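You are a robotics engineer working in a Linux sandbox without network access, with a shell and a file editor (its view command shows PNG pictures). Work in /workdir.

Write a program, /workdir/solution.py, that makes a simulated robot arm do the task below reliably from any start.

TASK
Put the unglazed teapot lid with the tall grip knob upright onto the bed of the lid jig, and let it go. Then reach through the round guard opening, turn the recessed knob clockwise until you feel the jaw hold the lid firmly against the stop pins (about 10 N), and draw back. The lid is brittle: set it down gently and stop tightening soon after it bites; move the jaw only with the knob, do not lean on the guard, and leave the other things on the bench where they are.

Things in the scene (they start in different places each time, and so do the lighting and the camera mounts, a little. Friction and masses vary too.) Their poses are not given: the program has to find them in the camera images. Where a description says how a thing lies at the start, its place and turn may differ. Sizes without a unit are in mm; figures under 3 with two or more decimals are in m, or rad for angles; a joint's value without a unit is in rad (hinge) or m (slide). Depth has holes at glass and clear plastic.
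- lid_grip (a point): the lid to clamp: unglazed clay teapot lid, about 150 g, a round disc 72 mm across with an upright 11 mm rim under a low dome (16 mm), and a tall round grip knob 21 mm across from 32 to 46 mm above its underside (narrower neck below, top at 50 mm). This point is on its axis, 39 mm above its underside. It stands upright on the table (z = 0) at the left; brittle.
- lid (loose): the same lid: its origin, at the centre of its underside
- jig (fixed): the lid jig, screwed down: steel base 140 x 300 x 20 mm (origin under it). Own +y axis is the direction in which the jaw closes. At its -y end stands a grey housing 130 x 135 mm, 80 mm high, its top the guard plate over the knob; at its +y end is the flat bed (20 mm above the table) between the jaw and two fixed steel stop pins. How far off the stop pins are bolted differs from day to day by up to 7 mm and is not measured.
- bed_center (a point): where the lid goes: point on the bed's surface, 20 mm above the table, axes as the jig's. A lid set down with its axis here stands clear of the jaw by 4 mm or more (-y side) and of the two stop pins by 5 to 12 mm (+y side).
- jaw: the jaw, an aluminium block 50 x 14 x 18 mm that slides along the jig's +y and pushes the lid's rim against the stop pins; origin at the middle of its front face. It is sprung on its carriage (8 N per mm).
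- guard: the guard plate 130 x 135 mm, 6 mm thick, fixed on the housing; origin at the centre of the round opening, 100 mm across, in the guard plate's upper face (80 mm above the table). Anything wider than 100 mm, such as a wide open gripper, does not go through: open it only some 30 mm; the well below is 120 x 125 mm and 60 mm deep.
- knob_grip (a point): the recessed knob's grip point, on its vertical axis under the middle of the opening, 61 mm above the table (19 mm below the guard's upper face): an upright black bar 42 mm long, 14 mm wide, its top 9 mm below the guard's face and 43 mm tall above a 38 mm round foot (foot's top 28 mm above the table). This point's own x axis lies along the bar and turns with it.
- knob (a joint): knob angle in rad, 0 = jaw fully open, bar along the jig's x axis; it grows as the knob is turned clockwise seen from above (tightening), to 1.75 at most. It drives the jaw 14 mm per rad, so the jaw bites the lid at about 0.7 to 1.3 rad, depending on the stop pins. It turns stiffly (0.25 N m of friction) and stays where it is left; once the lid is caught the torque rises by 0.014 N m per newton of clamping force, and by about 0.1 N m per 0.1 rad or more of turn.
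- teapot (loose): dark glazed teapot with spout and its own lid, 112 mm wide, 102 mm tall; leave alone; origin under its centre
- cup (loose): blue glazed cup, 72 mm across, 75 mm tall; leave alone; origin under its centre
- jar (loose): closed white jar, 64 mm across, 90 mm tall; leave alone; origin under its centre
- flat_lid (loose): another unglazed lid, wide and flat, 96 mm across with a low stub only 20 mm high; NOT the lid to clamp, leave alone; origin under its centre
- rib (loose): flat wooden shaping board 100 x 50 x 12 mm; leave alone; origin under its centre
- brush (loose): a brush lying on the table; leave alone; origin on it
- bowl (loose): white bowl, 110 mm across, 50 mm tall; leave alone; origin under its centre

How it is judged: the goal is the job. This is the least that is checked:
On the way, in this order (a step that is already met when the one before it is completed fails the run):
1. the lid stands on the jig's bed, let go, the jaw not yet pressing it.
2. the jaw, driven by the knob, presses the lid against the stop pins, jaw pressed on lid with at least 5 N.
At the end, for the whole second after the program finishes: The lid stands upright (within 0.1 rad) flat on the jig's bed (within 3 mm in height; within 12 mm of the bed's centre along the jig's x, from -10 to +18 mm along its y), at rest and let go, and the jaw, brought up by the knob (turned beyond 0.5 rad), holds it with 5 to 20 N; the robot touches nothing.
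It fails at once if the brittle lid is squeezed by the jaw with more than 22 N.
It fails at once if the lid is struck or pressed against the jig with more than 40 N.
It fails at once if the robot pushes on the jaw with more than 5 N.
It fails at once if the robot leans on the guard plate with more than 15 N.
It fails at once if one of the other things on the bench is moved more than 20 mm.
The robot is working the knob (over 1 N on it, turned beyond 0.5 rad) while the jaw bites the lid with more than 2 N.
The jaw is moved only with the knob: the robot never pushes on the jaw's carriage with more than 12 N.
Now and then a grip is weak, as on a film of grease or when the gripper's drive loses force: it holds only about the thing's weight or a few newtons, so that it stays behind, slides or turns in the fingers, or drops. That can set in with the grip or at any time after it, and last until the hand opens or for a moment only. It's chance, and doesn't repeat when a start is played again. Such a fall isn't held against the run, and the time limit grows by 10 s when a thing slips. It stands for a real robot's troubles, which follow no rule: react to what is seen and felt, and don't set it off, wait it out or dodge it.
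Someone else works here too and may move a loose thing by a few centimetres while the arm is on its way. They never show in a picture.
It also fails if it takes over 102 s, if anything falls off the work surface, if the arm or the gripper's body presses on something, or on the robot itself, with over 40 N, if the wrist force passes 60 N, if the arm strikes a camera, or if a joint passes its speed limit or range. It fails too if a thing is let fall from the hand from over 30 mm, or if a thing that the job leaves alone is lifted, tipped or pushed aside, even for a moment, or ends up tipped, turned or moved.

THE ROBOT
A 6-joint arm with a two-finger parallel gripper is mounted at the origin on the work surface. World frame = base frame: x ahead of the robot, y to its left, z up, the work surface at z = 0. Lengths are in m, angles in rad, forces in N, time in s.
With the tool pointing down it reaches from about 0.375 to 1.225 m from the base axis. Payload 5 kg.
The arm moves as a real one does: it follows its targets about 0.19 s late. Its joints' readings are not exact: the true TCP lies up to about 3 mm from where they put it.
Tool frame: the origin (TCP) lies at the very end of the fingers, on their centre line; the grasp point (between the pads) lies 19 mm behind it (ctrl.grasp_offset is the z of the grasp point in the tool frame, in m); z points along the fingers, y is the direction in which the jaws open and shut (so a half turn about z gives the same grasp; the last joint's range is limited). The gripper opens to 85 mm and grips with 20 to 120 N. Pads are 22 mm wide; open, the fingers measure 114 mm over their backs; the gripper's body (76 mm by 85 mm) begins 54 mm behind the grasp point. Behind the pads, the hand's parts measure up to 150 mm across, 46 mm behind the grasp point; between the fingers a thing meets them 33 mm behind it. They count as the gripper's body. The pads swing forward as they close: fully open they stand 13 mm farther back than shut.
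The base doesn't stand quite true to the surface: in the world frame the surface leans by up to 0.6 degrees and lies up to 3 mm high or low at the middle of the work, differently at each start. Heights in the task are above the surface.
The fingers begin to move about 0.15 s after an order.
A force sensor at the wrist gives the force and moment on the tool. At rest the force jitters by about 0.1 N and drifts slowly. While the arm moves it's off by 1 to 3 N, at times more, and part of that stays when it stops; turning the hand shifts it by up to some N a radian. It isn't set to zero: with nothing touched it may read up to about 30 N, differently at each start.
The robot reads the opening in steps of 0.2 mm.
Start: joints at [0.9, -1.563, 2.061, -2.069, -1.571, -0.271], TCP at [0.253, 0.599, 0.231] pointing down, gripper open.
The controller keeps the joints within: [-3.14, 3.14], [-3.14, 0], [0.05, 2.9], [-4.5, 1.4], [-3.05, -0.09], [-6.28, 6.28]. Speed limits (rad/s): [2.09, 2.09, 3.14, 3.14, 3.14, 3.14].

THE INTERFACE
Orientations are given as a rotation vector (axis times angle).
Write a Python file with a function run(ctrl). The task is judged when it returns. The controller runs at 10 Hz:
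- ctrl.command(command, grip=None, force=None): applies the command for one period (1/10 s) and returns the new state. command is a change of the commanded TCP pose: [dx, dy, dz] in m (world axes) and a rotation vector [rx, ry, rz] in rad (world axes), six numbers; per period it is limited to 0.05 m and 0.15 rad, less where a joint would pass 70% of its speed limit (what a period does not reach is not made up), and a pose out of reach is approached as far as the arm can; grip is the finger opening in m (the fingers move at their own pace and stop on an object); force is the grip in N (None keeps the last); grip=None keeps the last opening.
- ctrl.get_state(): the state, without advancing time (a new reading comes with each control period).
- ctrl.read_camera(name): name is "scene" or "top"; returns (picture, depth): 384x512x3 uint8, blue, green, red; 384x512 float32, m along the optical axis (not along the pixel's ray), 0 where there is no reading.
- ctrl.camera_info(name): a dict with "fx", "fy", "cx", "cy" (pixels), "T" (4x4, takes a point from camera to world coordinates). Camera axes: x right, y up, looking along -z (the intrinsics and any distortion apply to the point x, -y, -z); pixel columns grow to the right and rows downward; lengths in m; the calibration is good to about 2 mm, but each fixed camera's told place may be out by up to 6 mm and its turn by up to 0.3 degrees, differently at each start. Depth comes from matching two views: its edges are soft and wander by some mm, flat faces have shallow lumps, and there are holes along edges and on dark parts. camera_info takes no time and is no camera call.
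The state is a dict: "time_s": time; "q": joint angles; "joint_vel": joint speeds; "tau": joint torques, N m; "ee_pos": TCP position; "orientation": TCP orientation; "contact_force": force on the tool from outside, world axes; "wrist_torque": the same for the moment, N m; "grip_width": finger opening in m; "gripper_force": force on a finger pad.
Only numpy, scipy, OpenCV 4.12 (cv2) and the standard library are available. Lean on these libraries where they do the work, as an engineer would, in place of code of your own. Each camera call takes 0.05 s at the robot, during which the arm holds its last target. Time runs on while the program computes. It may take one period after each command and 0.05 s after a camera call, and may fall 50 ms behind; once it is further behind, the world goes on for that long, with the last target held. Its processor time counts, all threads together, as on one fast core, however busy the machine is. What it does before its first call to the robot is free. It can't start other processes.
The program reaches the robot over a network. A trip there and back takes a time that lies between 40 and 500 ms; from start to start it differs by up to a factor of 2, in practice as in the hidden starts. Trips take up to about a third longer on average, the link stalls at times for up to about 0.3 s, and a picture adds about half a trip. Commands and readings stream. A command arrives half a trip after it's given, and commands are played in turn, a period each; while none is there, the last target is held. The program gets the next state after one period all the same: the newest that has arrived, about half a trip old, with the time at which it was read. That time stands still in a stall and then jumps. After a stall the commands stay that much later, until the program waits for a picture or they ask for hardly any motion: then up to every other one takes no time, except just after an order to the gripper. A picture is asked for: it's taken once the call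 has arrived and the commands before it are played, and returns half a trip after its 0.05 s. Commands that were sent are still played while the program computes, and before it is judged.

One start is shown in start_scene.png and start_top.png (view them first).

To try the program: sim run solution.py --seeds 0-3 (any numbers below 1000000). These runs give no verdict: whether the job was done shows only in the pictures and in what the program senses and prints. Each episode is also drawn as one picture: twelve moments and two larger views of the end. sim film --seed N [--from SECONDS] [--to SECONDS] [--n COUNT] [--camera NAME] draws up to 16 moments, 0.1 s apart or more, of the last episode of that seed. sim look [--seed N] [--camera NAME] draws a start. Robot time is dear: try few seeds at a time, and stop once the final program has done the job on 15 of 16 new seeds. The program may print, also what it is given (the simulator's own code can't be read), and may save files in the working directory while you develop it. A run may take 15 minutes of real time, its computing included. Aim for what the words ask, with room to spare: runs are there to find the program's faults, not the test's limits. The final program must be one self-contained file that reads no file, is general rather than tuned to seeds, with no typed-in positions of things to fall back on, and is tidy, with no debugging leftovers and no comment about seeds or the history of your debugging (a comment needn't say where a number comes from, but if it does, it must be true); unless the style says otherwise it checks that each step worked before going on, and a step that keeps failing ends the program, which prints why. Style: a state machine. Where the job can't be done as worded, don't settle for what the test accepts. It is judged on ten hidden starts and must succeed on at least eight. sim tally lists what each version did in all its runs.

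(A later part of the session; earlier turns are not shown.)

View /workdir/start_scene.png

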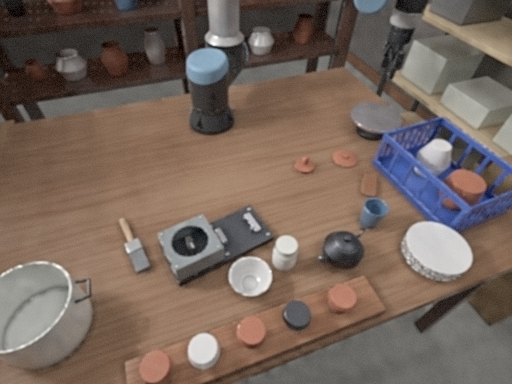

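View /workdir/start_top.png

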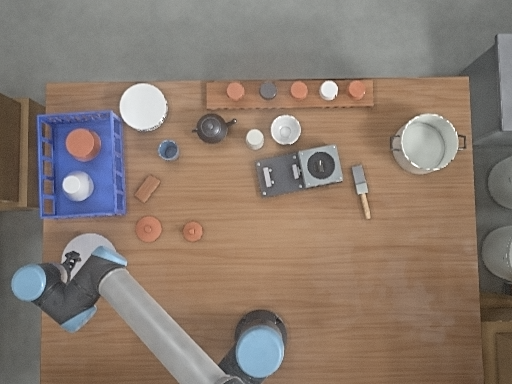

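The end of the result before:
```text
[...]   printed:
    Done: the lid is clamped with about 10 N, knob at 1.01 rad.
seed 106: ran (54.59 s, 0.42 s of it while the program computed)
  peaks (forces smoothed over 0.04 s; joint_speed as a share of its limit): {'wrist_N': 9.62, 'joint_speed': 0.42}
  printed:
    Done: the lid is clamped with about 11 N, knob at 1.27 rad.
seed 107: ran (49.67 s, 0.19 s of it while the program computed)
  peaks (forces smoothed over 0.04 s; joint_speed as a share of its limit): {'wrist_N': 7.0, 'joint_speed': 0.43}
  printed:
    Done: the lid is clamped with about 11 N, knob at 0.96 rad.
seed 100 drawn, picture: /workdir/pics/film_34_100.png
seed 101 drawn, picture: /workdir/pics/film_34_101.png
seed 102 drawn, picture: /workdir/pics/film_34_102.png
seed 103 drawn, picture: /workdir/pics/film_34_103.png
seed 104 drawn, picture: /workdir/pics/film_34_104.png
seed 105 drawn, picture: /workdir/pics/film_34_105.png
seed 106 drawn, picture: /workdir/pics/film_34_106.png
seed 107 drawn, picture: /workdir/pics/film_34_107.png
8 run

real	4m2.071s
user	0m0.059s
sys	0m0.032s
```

```bash
cd /workdir; sim run solution.py --seeds 108-115 | grep -v drawn; sim tally | tail -2; cat > e.py <<'E'
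import cv2,glob,numpy as np
o=[]
for s in range(100,116):
    f=sorted(glob.glob('pics/film_*_%d.png'%s))[-1];im=cv2.imread(f)[675:]
    c=cv2.resize(im[115:315,210:460],None,fx=1.6,fy=1.6,interpolation=cv2.INTER_CUBIC);cv2.putText(c,str(s),(5,20),0,.7,(0,255,255),2);o.append(c)
cv2.imwrite('a.png',np.vstack([np.hstack(o[i:i+4]) for i in range(0,16,4)]))
E
python3 e.py
```

View /workdir/a.png

```bash
cd /workdir; sed -n '1,/^class Job/p' solution.py
```

```text
seed 108: ran (58.29 s, 0.37 s of it while the program computed)
  peaks (forces smoothed over 0.04 s; joint_speed as a share of its limit): {'wrist_N': 10.03, 'joint_speed': 0.37}; upsets: ['lid was moved 27 mm at 2.6 s']
  printed:
    Done: the lid is clamped with about 11 N, knob at 0.93 rad.
seed 109: ran (50.63 s, 0.2 s of it while the program computed)
  peaks (forces smoothed over 0.04 s; joint_speed as a share of its limit): {'wrist_N': 10.41, 'joint_speed': 0.37}
  printed:
    Done: the lid is clamped with about 11 N, knob at 1.00 rad.
seed 110: ran (56.83 s, 0.28 s of it while the program computed)
  peaks (forces smoothed over 0.04 s; joint_speed as a share of its limit): {'wrist_N': 9.16, 'joint_speed': 0.4}
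  printed:
    Done: the lid is clamped with about 12 N, knob at 1.36 rad.
seed 111: ran (53.7 s, 0.2 s of it while the program computed)
  peaks (forces smoothed over 0.04 s; joint_speed as a share of its limit): {'wrist_N': 11.78, 'joint_speed': 0.43}
  printed:
    Trying again: the jaw has not bitten yet.
    Done: the lid is clamped with about 13 N, knob at 0.97 rad.
seed 112: ran (52.63 s, 0.23 s of it while the program computed)
  peaks (forces smoothed over 0.04 s; joint_speed as a share of its limit): {'wrist_N': 10.19, 'joint_speed': 0.4}
  printed:
    Done: the lid is clamped with about 10 N, knob at 1.09 rad.
seed 113: ran (67.68 s, 0.19 s of it while the program computed)
  peaks (forces smoothed over 0.04 s; joint_speed as a share of its limit): {'wrist_N': 9.84, 'joint_speed': 0.43}
  printed:
    Done: the lid is clamped with about 11 N, knob at 1.42 rad.
seed 114: ran (59.87 s, 0.22 s of it while the program computed)
  peaks (forces smoothed over 0.04 s; joint_speed as a share of its limit): {'wrist_N': 6.49, 'joint_speed': 0.37}
  printed:
    Done: the lid is clamped with about 10 N, knob at 1.19 rad.
seed 115: ran (59.0 s, 0.29 s of it while the program computed)
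  peaks (forces smoothed over 0.04 s; joint_speed as a share of its limit): {'wrist_N': 8.34, 'joint_speed': 0.41}
  printed:
    Done: the lid is clamped with about 10 N, knob at 0.95 rad.
8 run
version 8, inj_0.09.py: 2 runs, on seeds 13-14; peak wrist force 12 N, highest fall 20 mm, largest shift of a thing to be left alone 0 mm
version 9, solution.py as it stands: 16 runs, on seeds 100-115; peak wrist force 12 N, highest fall 0 mm, largest shift of a thing to be left alone 0 mm
```

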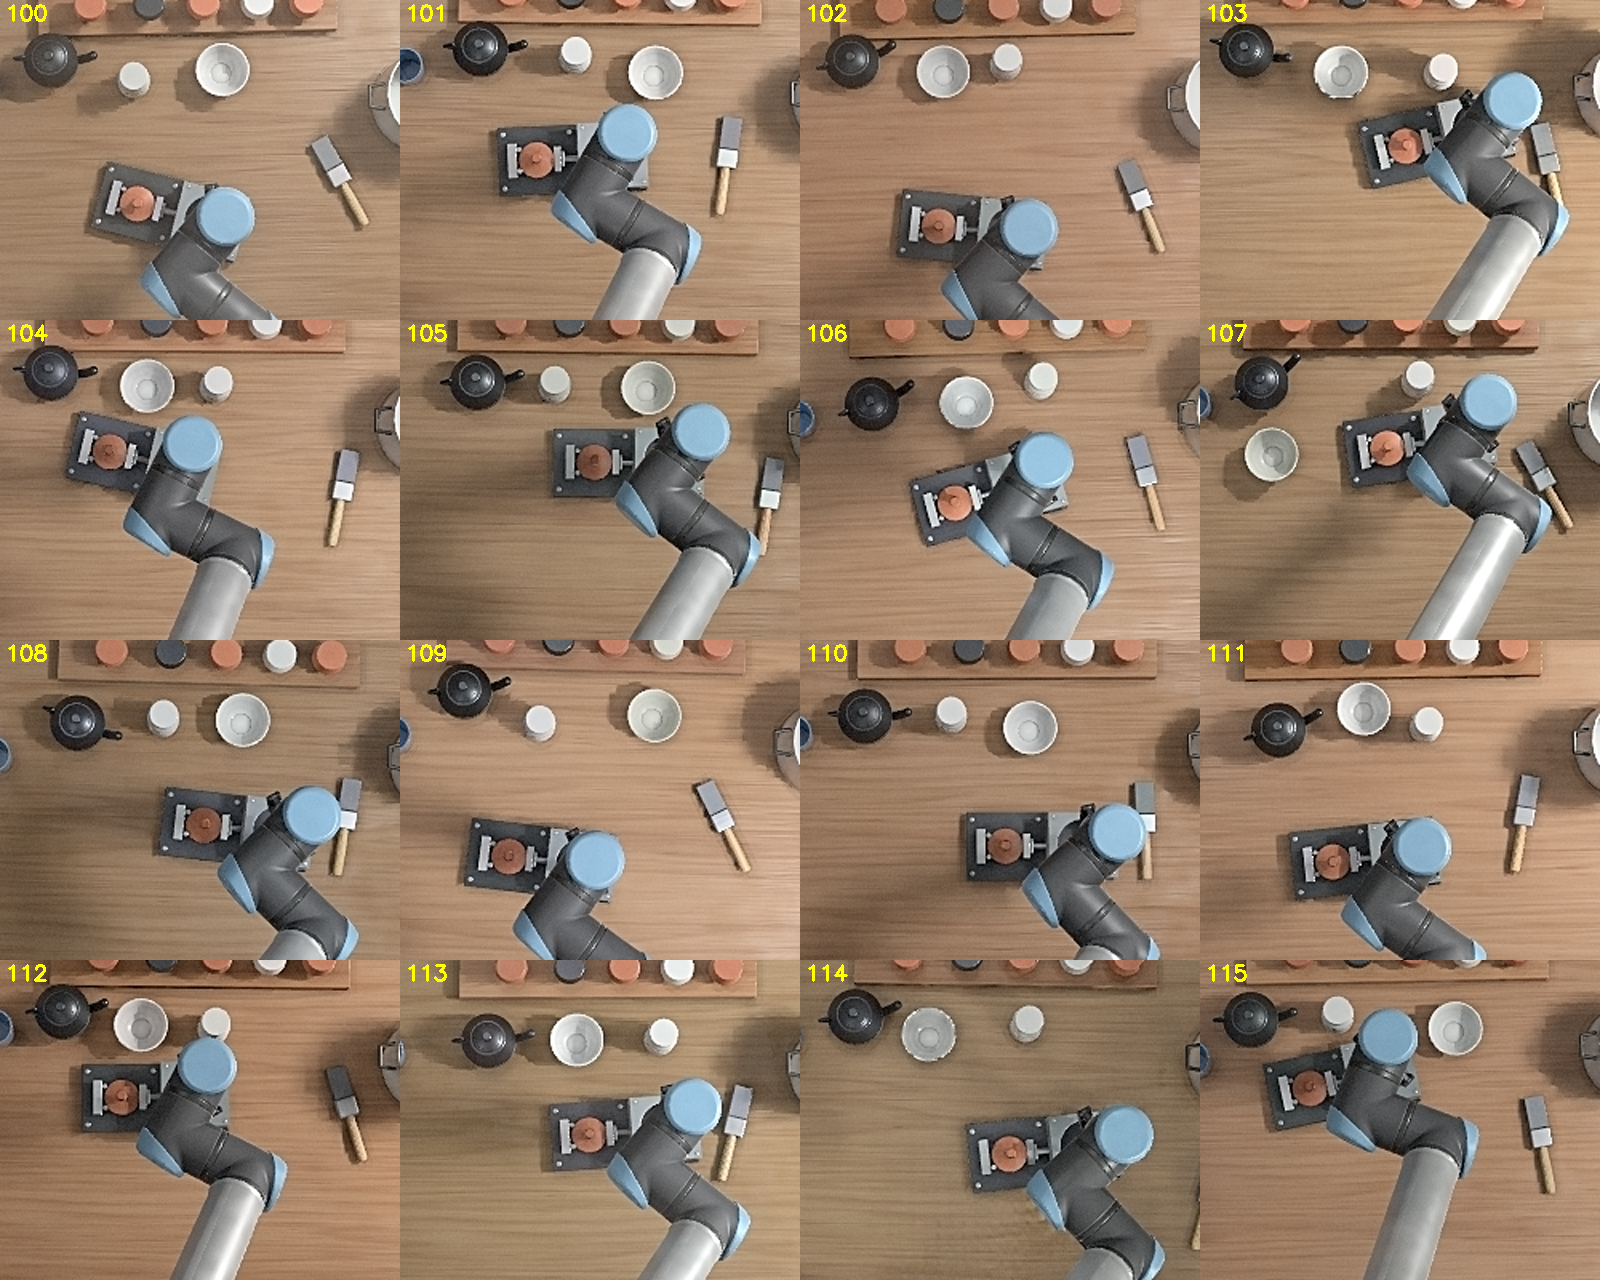

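```text
"""Set the teapot lid on the lid jig and clamp it with the recessed knob.

Units are m, rad, N and s. Each camera's measurements stay in that camera's own
table frame (z = height above the bench). The lid, once centred in the fingers,
is the marker that ties those frames to the hand.
"""
from collections import Counter

import cv2
import numpy as np
from scipy import ndimage
from scipy.optimize import least_squares
from scipy.spatial.transform import Rotation
from scipy.stats import theilslopes

DT = 0.1
GIVE_UP_AT = 135.0

# Lid: radius, rim height, mean height of the dome, width of the grip knob.
LID_R, LID_RIM, LID_DOME, LID_KNOB = 0.036, 0.011, 0.014, 0.021

# Jig: heights above the bench, and places along its axes from the opening's centre.
BED_Z, JAW_Z, GUARD_Z = 0.020, 0.038, 0.080
OPENING_R, BAR_WIDTH = 0.050, 0.014
JAW_Y, BED_Y = 0.099, 0.140
SCREWS = [(x, y) for x in (-0.055, 0.055) for y in (0.083, 0.216)]

# The stretch of bench in front of the robot that is searched.
SEARCH_X, SEARCH_Y, CELL = (0.25, 0.95), (-0.55, 0.60), 0.003

# Heights of the fingertips above the bench: travelling, above the loose things, in the knob's well.
TRAVEL_Z, HOVER_Z, KNOB_Z = 0.200, 0.125, 0.046
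# Heights of the fingertips above the lid's underside: holding its knob, and just over it.
HOLD_Z, OVER_Z = 0.026, 0.065

# Finger openings and grip forces.
OPEN_FOR_LID, OPEN_AT_LID, OPEN_FOR_KNOB = 0.050, 0.038, 0.030
LIGHT_GRIP, KNOB_GRIP = 20.0, 55.0

# Clamping force: wanted, and the range that is accepted.
CLAMP, CLAMP_LOW, CLAMP_HIGH = 10.5, 8.5, 14.0
# Knob: friction torque, torque per newton of clamping, clamping force per radian of the hand.
KNOB_FRICTION, TORQUE_PER_N, CLAMP_PER_RAD = 0.25, 0.014, 90.0
# Knob angles: the jaw cannot bite before the first, and must have by the second.
FREE_TURN, FULL_TURN = 0.50, 1.65
# How far the hand gives way on the knob, per newton and period.
GIVE = np.array([6e-6, 6e-6, 3e-6])


class Failure(Exception):
    """The job cannot be carried on."""


def turned(xy, angle):
    """Plane vectors turned about z."""
    c, s = np.cos(angle), np.sin(angle)
    return np.asarray(xy) @ np.array([[c, s], [-s, c]])


def wrapped(angle, period):
    return (angle + period / 2) % period - period / 2


def nearest_yaw(yaw, reference):
    """The equivalent grasp direction that is closest to the reference."""
    return reference + wrapped(yaw - reference, np.pi)


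def on_jig(jig, xy):
    """Table coordinates of points given in the frame of jig = (x, y, yaw)."""
    return jig[:2] + turned(xy, jig[2])


def at_height(xy, z):
    xy = np.asarray(xy)
    return np.concatenate([xy, np.broadcast_to(z, xy.shape[:-1])[..., None]], axis=-1)


def directions(angles):
    return np.stack([np.cos(angles), np.sin(angles)], axis=-1)


def ring_kernel(inner, outer):
    radius = np.hypot(*np.mgrid[-22:23, -22:23]) * CELL
    ring = ((radius >= inner) & (radius < outer)).astype(np.float32)
    return ring / ring.sum()


# ---------------------------------------------------------------- vision

class Camera:
    """A fixed camera and its latest picture, levelled to the bench it sees."""

    def __init__(self, ctrl, name):
        self.ctrl, self.name = ctrl, name
        info = ctrl.camera_info(name)
        self.focal = np.array([info["fx"], -info["fy"]])
        self.centre = np.array([info["cx"], info["cy"]])
        self.pose = np.array(info["T"])
        self.plane = None

    def look(self, frames=1):
        pictures, depths = zip(*(self.ctrl.read_camera(self.name) for _ in range(frames)))
        self.picture = np.mean(pictures, axis=0, dtype=np.float32)
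        readings = np.count_nonzero(depths, axis=0)
        depth = np.where(readings > 0, np.sum(depths, axis=0) / np.maximum(readings, 1), np.nan)
        rows, cols = np.indices(depth.shape)
        rays = (np.dstack([cols, rows]) - self.centre) / self.focal
        local = at_height(rays, -1.0) * depth[..., None]
        if self.plane is None:
            self._level(local @ self.pose[:3, :3].T + self.pose[:3, 3])
        self.cloud = local @ self.pose[:3, :3].T + self.pose[:3, 3]
        self.depth = np.nan_to_num(depth, nan=9.0).astype(np.float32)
        self.grey = self.picture.mean(axis=2)
        self.warmth = self.picture[..., 2] - self.picture[..., 0]
        self.clay = np.clip(np.minimum(self.picture @ self.clay_axis, 0.4 * self.warmth), 0, None)

    def _level(self, cloud):
        """Fit the bench's plane, and find the colour axis that is blind to wood and grey."""
        near = (np.abs(cloud[..., 2]) < 0.03) & (np.abs(cloud[..., 0] - 0.5) < 0.3) & (np.abs(cloud[..., 1]) < 0.5)
        points, colours = cloud[near], self.picture[near]
        terms = at_height(points[:, :2], 1.0)
        flat = np.ones(len(points), bool)
        for tolerance in (0.012, 0.008, 0.006, 0.006):
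            self.plane = np.linalg.lstsq(terms[flat], points[flat, 2], rcond=None)[0]
            flat = np.abs(points[:, 2] - terms @ self.plane) < tolerance
        pivot = points[flat].mean(axis=0)
        level = np.eye(4)
        level[:3, :3] = Rotation.from_rotvec([-self.plane[1], self.plane[0], 0]).as_matrix()
        level[:3, 3] = pivot * [1, 1, 0] - level[:3, :3] @ pivot
        self.pose = level @ self.pose
        axis = np.cross(np.median(colours[flat], axis=0), np.ones(3))
        self.clay_axis = (axis / np.linalg.norm(axis) * np.sign(axis[2])).astype(np.float32)

    def sample(self, image, points, order=1):
        """Values of an image where the given table points are seen."""
        local = (points - self.pose[:3, 3]) @ self.pose[:3, :3]
        pixels = self.centre + self.focal * local[..., :2] / -local[..., 2:]
        return ndimage.map_coordinates(image, [pixels[..., 1], pixels[..., 0]], order=order, mode="nearest")

    def edge_offsets(self, image, points, normals, reach):
        """Distance along each normal to the steepest fall in the image, and its steepness."""
        steps = np.arange(-reach - 0.003, reach + 0.00301, 0.00025)
        lines = points[:, None] + steps[:, None] * at_height(normals, 0.0)[:, None]
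        fall = -ndimage.gaussian_filter1d(self.sample(image, lines), 6, axis=1, order=1, mode="nearest")
        fall[:, np.abs(steps) > reach] = 0
        return steps[fall.argmax(axis=1)], fall.max(axis=1)

    def obstacles(self, below):
        """Points on raised things, without those that soft edges leave trailing behind them."""
        solid = self.depth - ndimage.minimum_filter(self.depth, 5) < 0.022
        x, y, z = np.moveaxis(self.cloud, 2, 0)
        smooth = cv2.medianBlur(np.nan_to_num(z).astype(np.float32), 3)
        searched = (x > SEARCH_X[0]) & (x < SEARCH_X[1]) & (y > SEARCH_Y[0]) & (y < SEARCH_Y[1])
        return np.dstack([x, y, smooth])[solid & searched & (smooth > 0.022) & (z < below)]


def grid(x_range, y_range):
    return np.dstack(np.meshgrid(np.arange(*x_range, CELL), np.arange(*y_range, CELL), indexing="ij"))


def jig_outline():
    """Points on the jig's bright parts' edges, their outward normals, and which are on the jaw's faces."""
    around = directions(np.linspace(0, 2 * np.pi, 32, endpoint=False))
    parts = [(at_height(OPENING_R * around, GUARD_Z), -around, False)]
    for screw in SCREWS:
        parts.append((at_height(screw + 0.005 * around[::4], BED_Z + 0.002), around[::4], False))
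    for side in (-1, 1):
        ends = [(side * 0.025, JAW_Y - y, JAW_Z) for y in np.linspace(0.004, 0.010, 4)]
        parts.append((ends, [(side, 0)] * 4, False))
    face = [(x, JAW_Y, JAW_Z) for x in np.linspace(-0.018, 0.018, 7)]
    parts.append((face, [(0, 1)] * 7, True))
    return (np.vstack([p[0] for p in parts]), np.vstack([p[1] for p in parts]),
            np.concatenate([[p[2]] * len(p[0]) for p in parts]))


def find_jig(cam):
    """(x, y, yaw) of the jig, with its origin at the guard's opening, or None."""
    cells = grid(SEARCH_X, SEARCH_Y)
    plate, well = ring_kernel(0.054, 0.063), ring_kernel(0.028, 0.045)
    raised = np.abs(cam.sample(cam.cloud[..., 2], at_height(cells, GUARD_Z), 0) - GUARD_Z) < 0.015
    score = (cv2.filter2D(raised.astype(np.float32), -1, plate)
             * cv2.filter2D(cam.sample(cam.grey, at_height(cells, GUARD_Z)), -1, plate - well))
    if score.max() < 10:
        return None
    centre = cells[np.unravel_index(score.argmax(), score.shape)]

    # The bed is the grey slab that runs out from one side of the housing.
    yaws = np.radians(np.arange(-180, 180))
    slab = grid((-0.066, 0.067), (0.11, 0.22))[::2, ::2].reshape(-1, 2)
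    spots = at_height(np.array([centre + turned(slab, yaw) for yaw in yaws]), BED_Z)
    is_bed = ((np.abs(cam.sample(cam.cloud[..., 2], spots, 0) - BED_Z - 0.005) < 0.017)
              & (cam.sample(cam.warmth, spots) < 20))
    cover = ndimage.gaussian_filter1d(is_bed.mean(axis=1), 2, mode="wrap")
    if cover.max() < 0.45:
        return None
    fit = np.array([*centre, yaws[cover.argmax()], 0.0])

    points, normals, on_face = jig_outline()

    def placed(p):
        return on_jig(p[:3], points[:, :2] + np.outer(on_face, [0, p[3]]))

    for reach in (0.008, 0.006, 0.004, 0.003):
        outward = turned(normals, fit[2])
        offsets, _ = cam.edge_offsets(cam.grey, at_height(placed(fit), points[:, 2]), outward, reach)
        seen = placed(fit) + offsets[:, None] * outward
        fit = least_squares(lambda p: 1e3 * np.sum((placed(p) - seen) * outward, axis=1), fit,
                            loss="soft_l1", x_scale=[1, 1, 8, 1]).x
    return fit[:3]


def fit_lid(cam, xy, base, on_steel=False):
    """Refine the lid's axis from the unhidden part of its outline, its underside being at height base.

    Against wood only colour shows the lid; against the jig's dark steel the sharper red channel does.
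    """
    image = cam.picture[..., 2] if on_steel else cam.clay
    outward = directions(np.linspace(0, 2 * np.pi, 48, endpoint=False))
    sight = cam.pose[:2, 3] - xy
    facing = outward @ sight / np.linalg.norm(sight)
    z = base + LID_RIM * np.clip(0.6 - facing, 0.2, 1)
    for reach in (0.005, 0.004, 0.003) if on_steel else (0.010, 0.006, 0.005):
        rim = xy + LID_R * outward
        across = np.array([at_height(rim + d * outward, z) for d in (-0.006, 0, 0.006)])
        hidden = (cam.sample(cam.cloud[..., 2], across, 0) > base + (0.150 if on_steel else 0.028)).any(axis=0)
        offsets, steepness = cam.edge_offsets(image, at_height(rim, z), outward, reach)
        use = ~hidden & (steepness > 0.3 * np.percentile(steepness, 80))
        if use.sum() < 12:
            return None
        # Unknowns, in mm: the shift, and a change of radius that is held near zero.
        terms = np.vstack([at_height(outward[use], 1.0), [0, 0, 3.0]])
        wanted = np.r_[1e3 * offsets[use], 0]
        xy = xy + 1e-3 * least_squares(lambda p: terms @ p - wanted, np.zeros(3), loss="soft_l1").x[:2]
    return xy


def lid_candidates(cam, base, near=None, within=0.0):
    """Places where a clay disc of the lid's size shows at about this height, likeliest first."""
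    if near is None:
        cells = grid(SEARCH_X, SEARCH_Y)
    else:
        cells = grid(*[(c - within - 0.05, c + within + 0.05) for c in near])
    clay = cam.sample(cam.clay, at_height(cells, base + LID_RIM / 2))
    score = cv2.filter2D(clay, -1, ring_kernel(0, 0.033) - ring_kernel(0.039, 0.048))
    peaks = (score == ndimage.maximum_filter(score, 15)) & (score > 2.0)
    if near is not None:
        peaks &= np.linalg.norm(cells - near, axis=2) < within
    return cells[peaks][np.argsort(-score[peaks])][:10]


def lid_base_height(cam, xy, base):
    """Height of the lid's underside, from the depth on the near half of the dome expected at (xy, base)."""
    sight = cam.pose[:2, 3] - xy
    rays = directions(np.arctan2(sight[1], sight[0]) + np.linspace(-1.1, 1.1, 11))
    spots = xy + rays[:, None] * np.linspace(0.018, 0.027, 4)[:, None]
    heights = cam.sample(cam.cloud[..., 2], at_height(spots, base + LID_DOME), 0)
    heights = heights[np.isfinite(heights)]
    return np.median(heights) - LID_DOME if len(heights) > 10 else np.nan


def lid_knob(cam, xy, base):
    """Centre of the tall knob on a lid at (xy, base), or None if there is no such knob."""
    points = cam.cloud[(cam.clay > 2) & (np.linalg.norm(cam.cloud[..., :2] - xy, axis=2) < 0.025)]
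    knob = points[(points[:, 2] > base + 0.029) & (points[:, 2] < base + 0.062)]
    return knob[:, :2].mean(axis=0) if len(knob) >= 4 else None


def find_lid(cam, levels, near=None, within=0.0):
    """(x, y, level) of the tall-knobbed lid, standing at about one of the given heights, or None."""
    for level in levels:
        for xy in lid_candidates(cam, level, near, within):
            if abs(lid_base_height(cam, xy, level) - level) < 0.014 and lid_knob(cam, xy, level) is not None:
                xy = fit_lid(cam, xy, level, on_steel=level > 0)
                if xy is not None:
                    return at_height(xy, level)
    return None


def hand_clearance(obstacles, xy, tip_z, yaw):
    """Least gap between the obstacle points and the half-open hand, which comes down from above."""
    local = np.abs(turned(obstacles[:, :2] - xy, -yaw))
    rise = obstacles[:, 2] + 0.008 - tip_z
    half_thick = np.interp(rise, [0.035, 0.045, 0.068, 0.073], [0.014, 0.020, 0.020, 0.040])
    half_wide = np.interp(rise, [0.030, 0.058, 0.085], [0.041, 0.059, 0.069])
    gaps = np.maximum(local[:, 0] - half_thick, local[:, 1] - half_wide)
    return gaps[obstacles[:, 2] > tip_z].min(initial=1.0)


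def plan_squeezes(obstacles, xy, tip_z, yaw_now, yaw_wanted):
    """Two hand yaws, as near a right angle apart as the neighbours allow, or None.

    The hand is clear at both and between them; the second lies near yaw_wanted.
    """
    obstacles = obstacles[np.linalg.norm(obstacles[:, :2] - xy, axis=1) < 0.12]
    yaws = nearest_yaw(yaw_wanted, yaw_now) + np.radians(10) * np.arange(-18, 19)
    gaps = np.array([hand_clearance(obstacles, xy, tip_z, yaw) for yaw in yaws])
    clear = gaps > np.clip(gaps.max() - 0.003, 0.003, 0.010)
    for span in range(9, -1, -1):
        arcs = [(yaws[i], yaws[i + span]) for i in range(len(yaws) - span) if clear[i:i + span + 1].all()]
        pairs = arcs + [arc[::-1] for arc in arcs]
        if pairs:
            return min(pairs, key=lambda p: abs(p[0] - yaw_now) + 3 * abs(wrapped(p[1] - yaw_wanted, np.pi)))
    return None


# ---------------------------------------------------------------- arm

class Arm:
    """Moves the hand, pointing at the bench, in poses (x, y, height above the bench, yaw)."""

    def __init__(self, ctrl, plane):
        self.ctrl, self.plane = ctrl, plane
        self.lean = Rotation.from_rotvec([plane[1], -plane[0], 0])
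        self.state = ctrl.get_state()
        self.position = np.array(self.state["ee_pos"])
        self.rotation = Rotation.from_rotvec(self.state["orientation"])
        self.fresh = True       # whether the last period brought a new reading
        self.target = np.zeros(4)
        self.target = self.pose

    @property
    def pose(self):
        x, y, z = self.state["ee_pos"]
        along = Rotation.from_rotvec(self.state["orientation"]).apply([1, 0, 0])
        yaw = self.target[3] + wrapped(np.arctan2(along[1], along[0]) - self.target[3], 2 * np.pi)
        return np.array([x, y, z - self.plane @ [x, y, 1], yaw])

    @property
    def force(self):
        return np.array(self.state["contact_force"])

    @property
    def torque(self):
        """Moment about the hand's axis; positive when it resists a clockwise turn."""
        return self.lean.apply([0, 0, 1]) @ self.state["wrist_torque"]

    @property
    def joint_torque(self):
        """The same moment as the last joint bears it: true in level, but upset by changes of speed."""
        return self.state["tau"][5]

    @property
    def width(self):
        return self.state["grip_width"]

    @property
    def squeeze(self):
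        return self.state["gripper_force"]

    @property
    def time(self):
        return self.state["time_s"]

    def step(self, target=None, grip=None, force=None):
        """One control period towards a target pose."""
        if target is not None:
            self.target = np.array(target, float)
        x, y, height, yaw = self.target
        position = np.array([x, y, height + self.plane @ [x, y, 1]])
        rotation = self.lean * Rotation.from_euler("xz", [np.pi, yaw])
        shift, turn = position - self.position, (rotation * self.rotation.inv()).as_rotvec()
        excess = max(1.0, np.linalg.norm(shift) / 0.048, np.linalg.norm(turn) / 0.14)
        self.position = self.position + shift / excess
        self.rotation = Rotation.from_rotvec(turn / excess) * self.rotation
        before = self.time
        self.state = self.ctrl.command(np.r_[shift, turn] / excess, grip=grip, force=force)
        self.fresh = self.time > before
        if self.time > GIVE_UP_AT:
            raise Failure("the job takes too long")

    def wait(self, seconds):
        for _ in range(round(seconds / DT)):
            self.step()

    def move(self, goal, speed=0.3, stop=None, settle=True):
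        """A smooth straight move. False if stop() cut it short."""
        start = self.target.copy()
        span = np.asarray(goal) - start
        length = np.linalg.norm(span[:3])
        duration = max(length / speed, abs(span[3]) / 1.2, np.sqrt(length / 0.6)) * np.pi / 2
        count = max(2, int(np.ceil(duration / DT)))
        for share in (1 - np.cos(np.linspace(0, np.pi, count + 1)[1:])) / 2:
            self.step(start + share * span)
            if stop and stop():
                return False
        return self.settle(stop) if settle else True

    def settle(self, stop=None):
        for _ in range(25):
            error = self.pose - self.target
            if np.linalg.norm(error[:3]) < 0.0006 and abs(error[3]) < 0.005:
                return True
            self.step()
            if stop and stop():
                return False
        return True

    def feeler(self, limit):
        """A test of whether the force has changed by more than limit since now."""
        before = self.force
        return lambda: np.linalg.norm(self.force - before) > limit

    def lifted(self, height):
        """The present target, at another height."""
        return np.r_[self.target[:2], height, self.target[3]]

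    def grip(self, opening, force=None):
        """Order the fingers, wait until they have arrived or stopped, and return the opening."""
        self.step(grip=opening, force=force)
        begun, readings = self.time, [(self.time, self.width)]
        while self.time < begun + 3.0 and abs(self.width - opening) > 0.001:
            self.step()
            readings.append((self.time, self.width))
            earlier = [w for t, w in readings if t < self.time - 0.15]
            moved = abs(self.width - readings[0][1]) > 0.002 or self.time > begun + 1.2
            if moved and earlier and abs(earlier[-1] - self.width) < 0.0003:
                break
        return self.width


def knob_torque(readings):
    """Angle and torque of the last few (angle, wrist moment, joint torque) readings.

    The wrist sensor's zero wanders as the hand turns, so it is followed against the joint's torque.
    """
    angles, wrist, joint = np.transpose(readings[-45:])
    drift = 0.0
    if np.ptp(angles) > 0.1:
        drift = np.clip(theilslopes(wrist - joint, angles).slope, -0.5, 0.5)
    zero = np.median(wrist - joint - drift * angles) + drift * angles[-3:].mean()
    return angles[-3:].mean(), wrist[-3:].mean() - zero


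def clamp_force(torque):
    return (torque - KNOB_FRICTION) / TORQUE_PER_N


# ---------------------------------------------------------------- the job

MOVED = "the lid is no longer where it was"
MISSED = "the fingers missed the lid's knob"
SLIPPED = "the lid slipped out of the fingers"
SNAGGED = "the lid met something before it reached the bed"
ASTRAY = "the lid does not stand on the bed"
WEAK = "the grip on the knob does not hold"


class Job:
```

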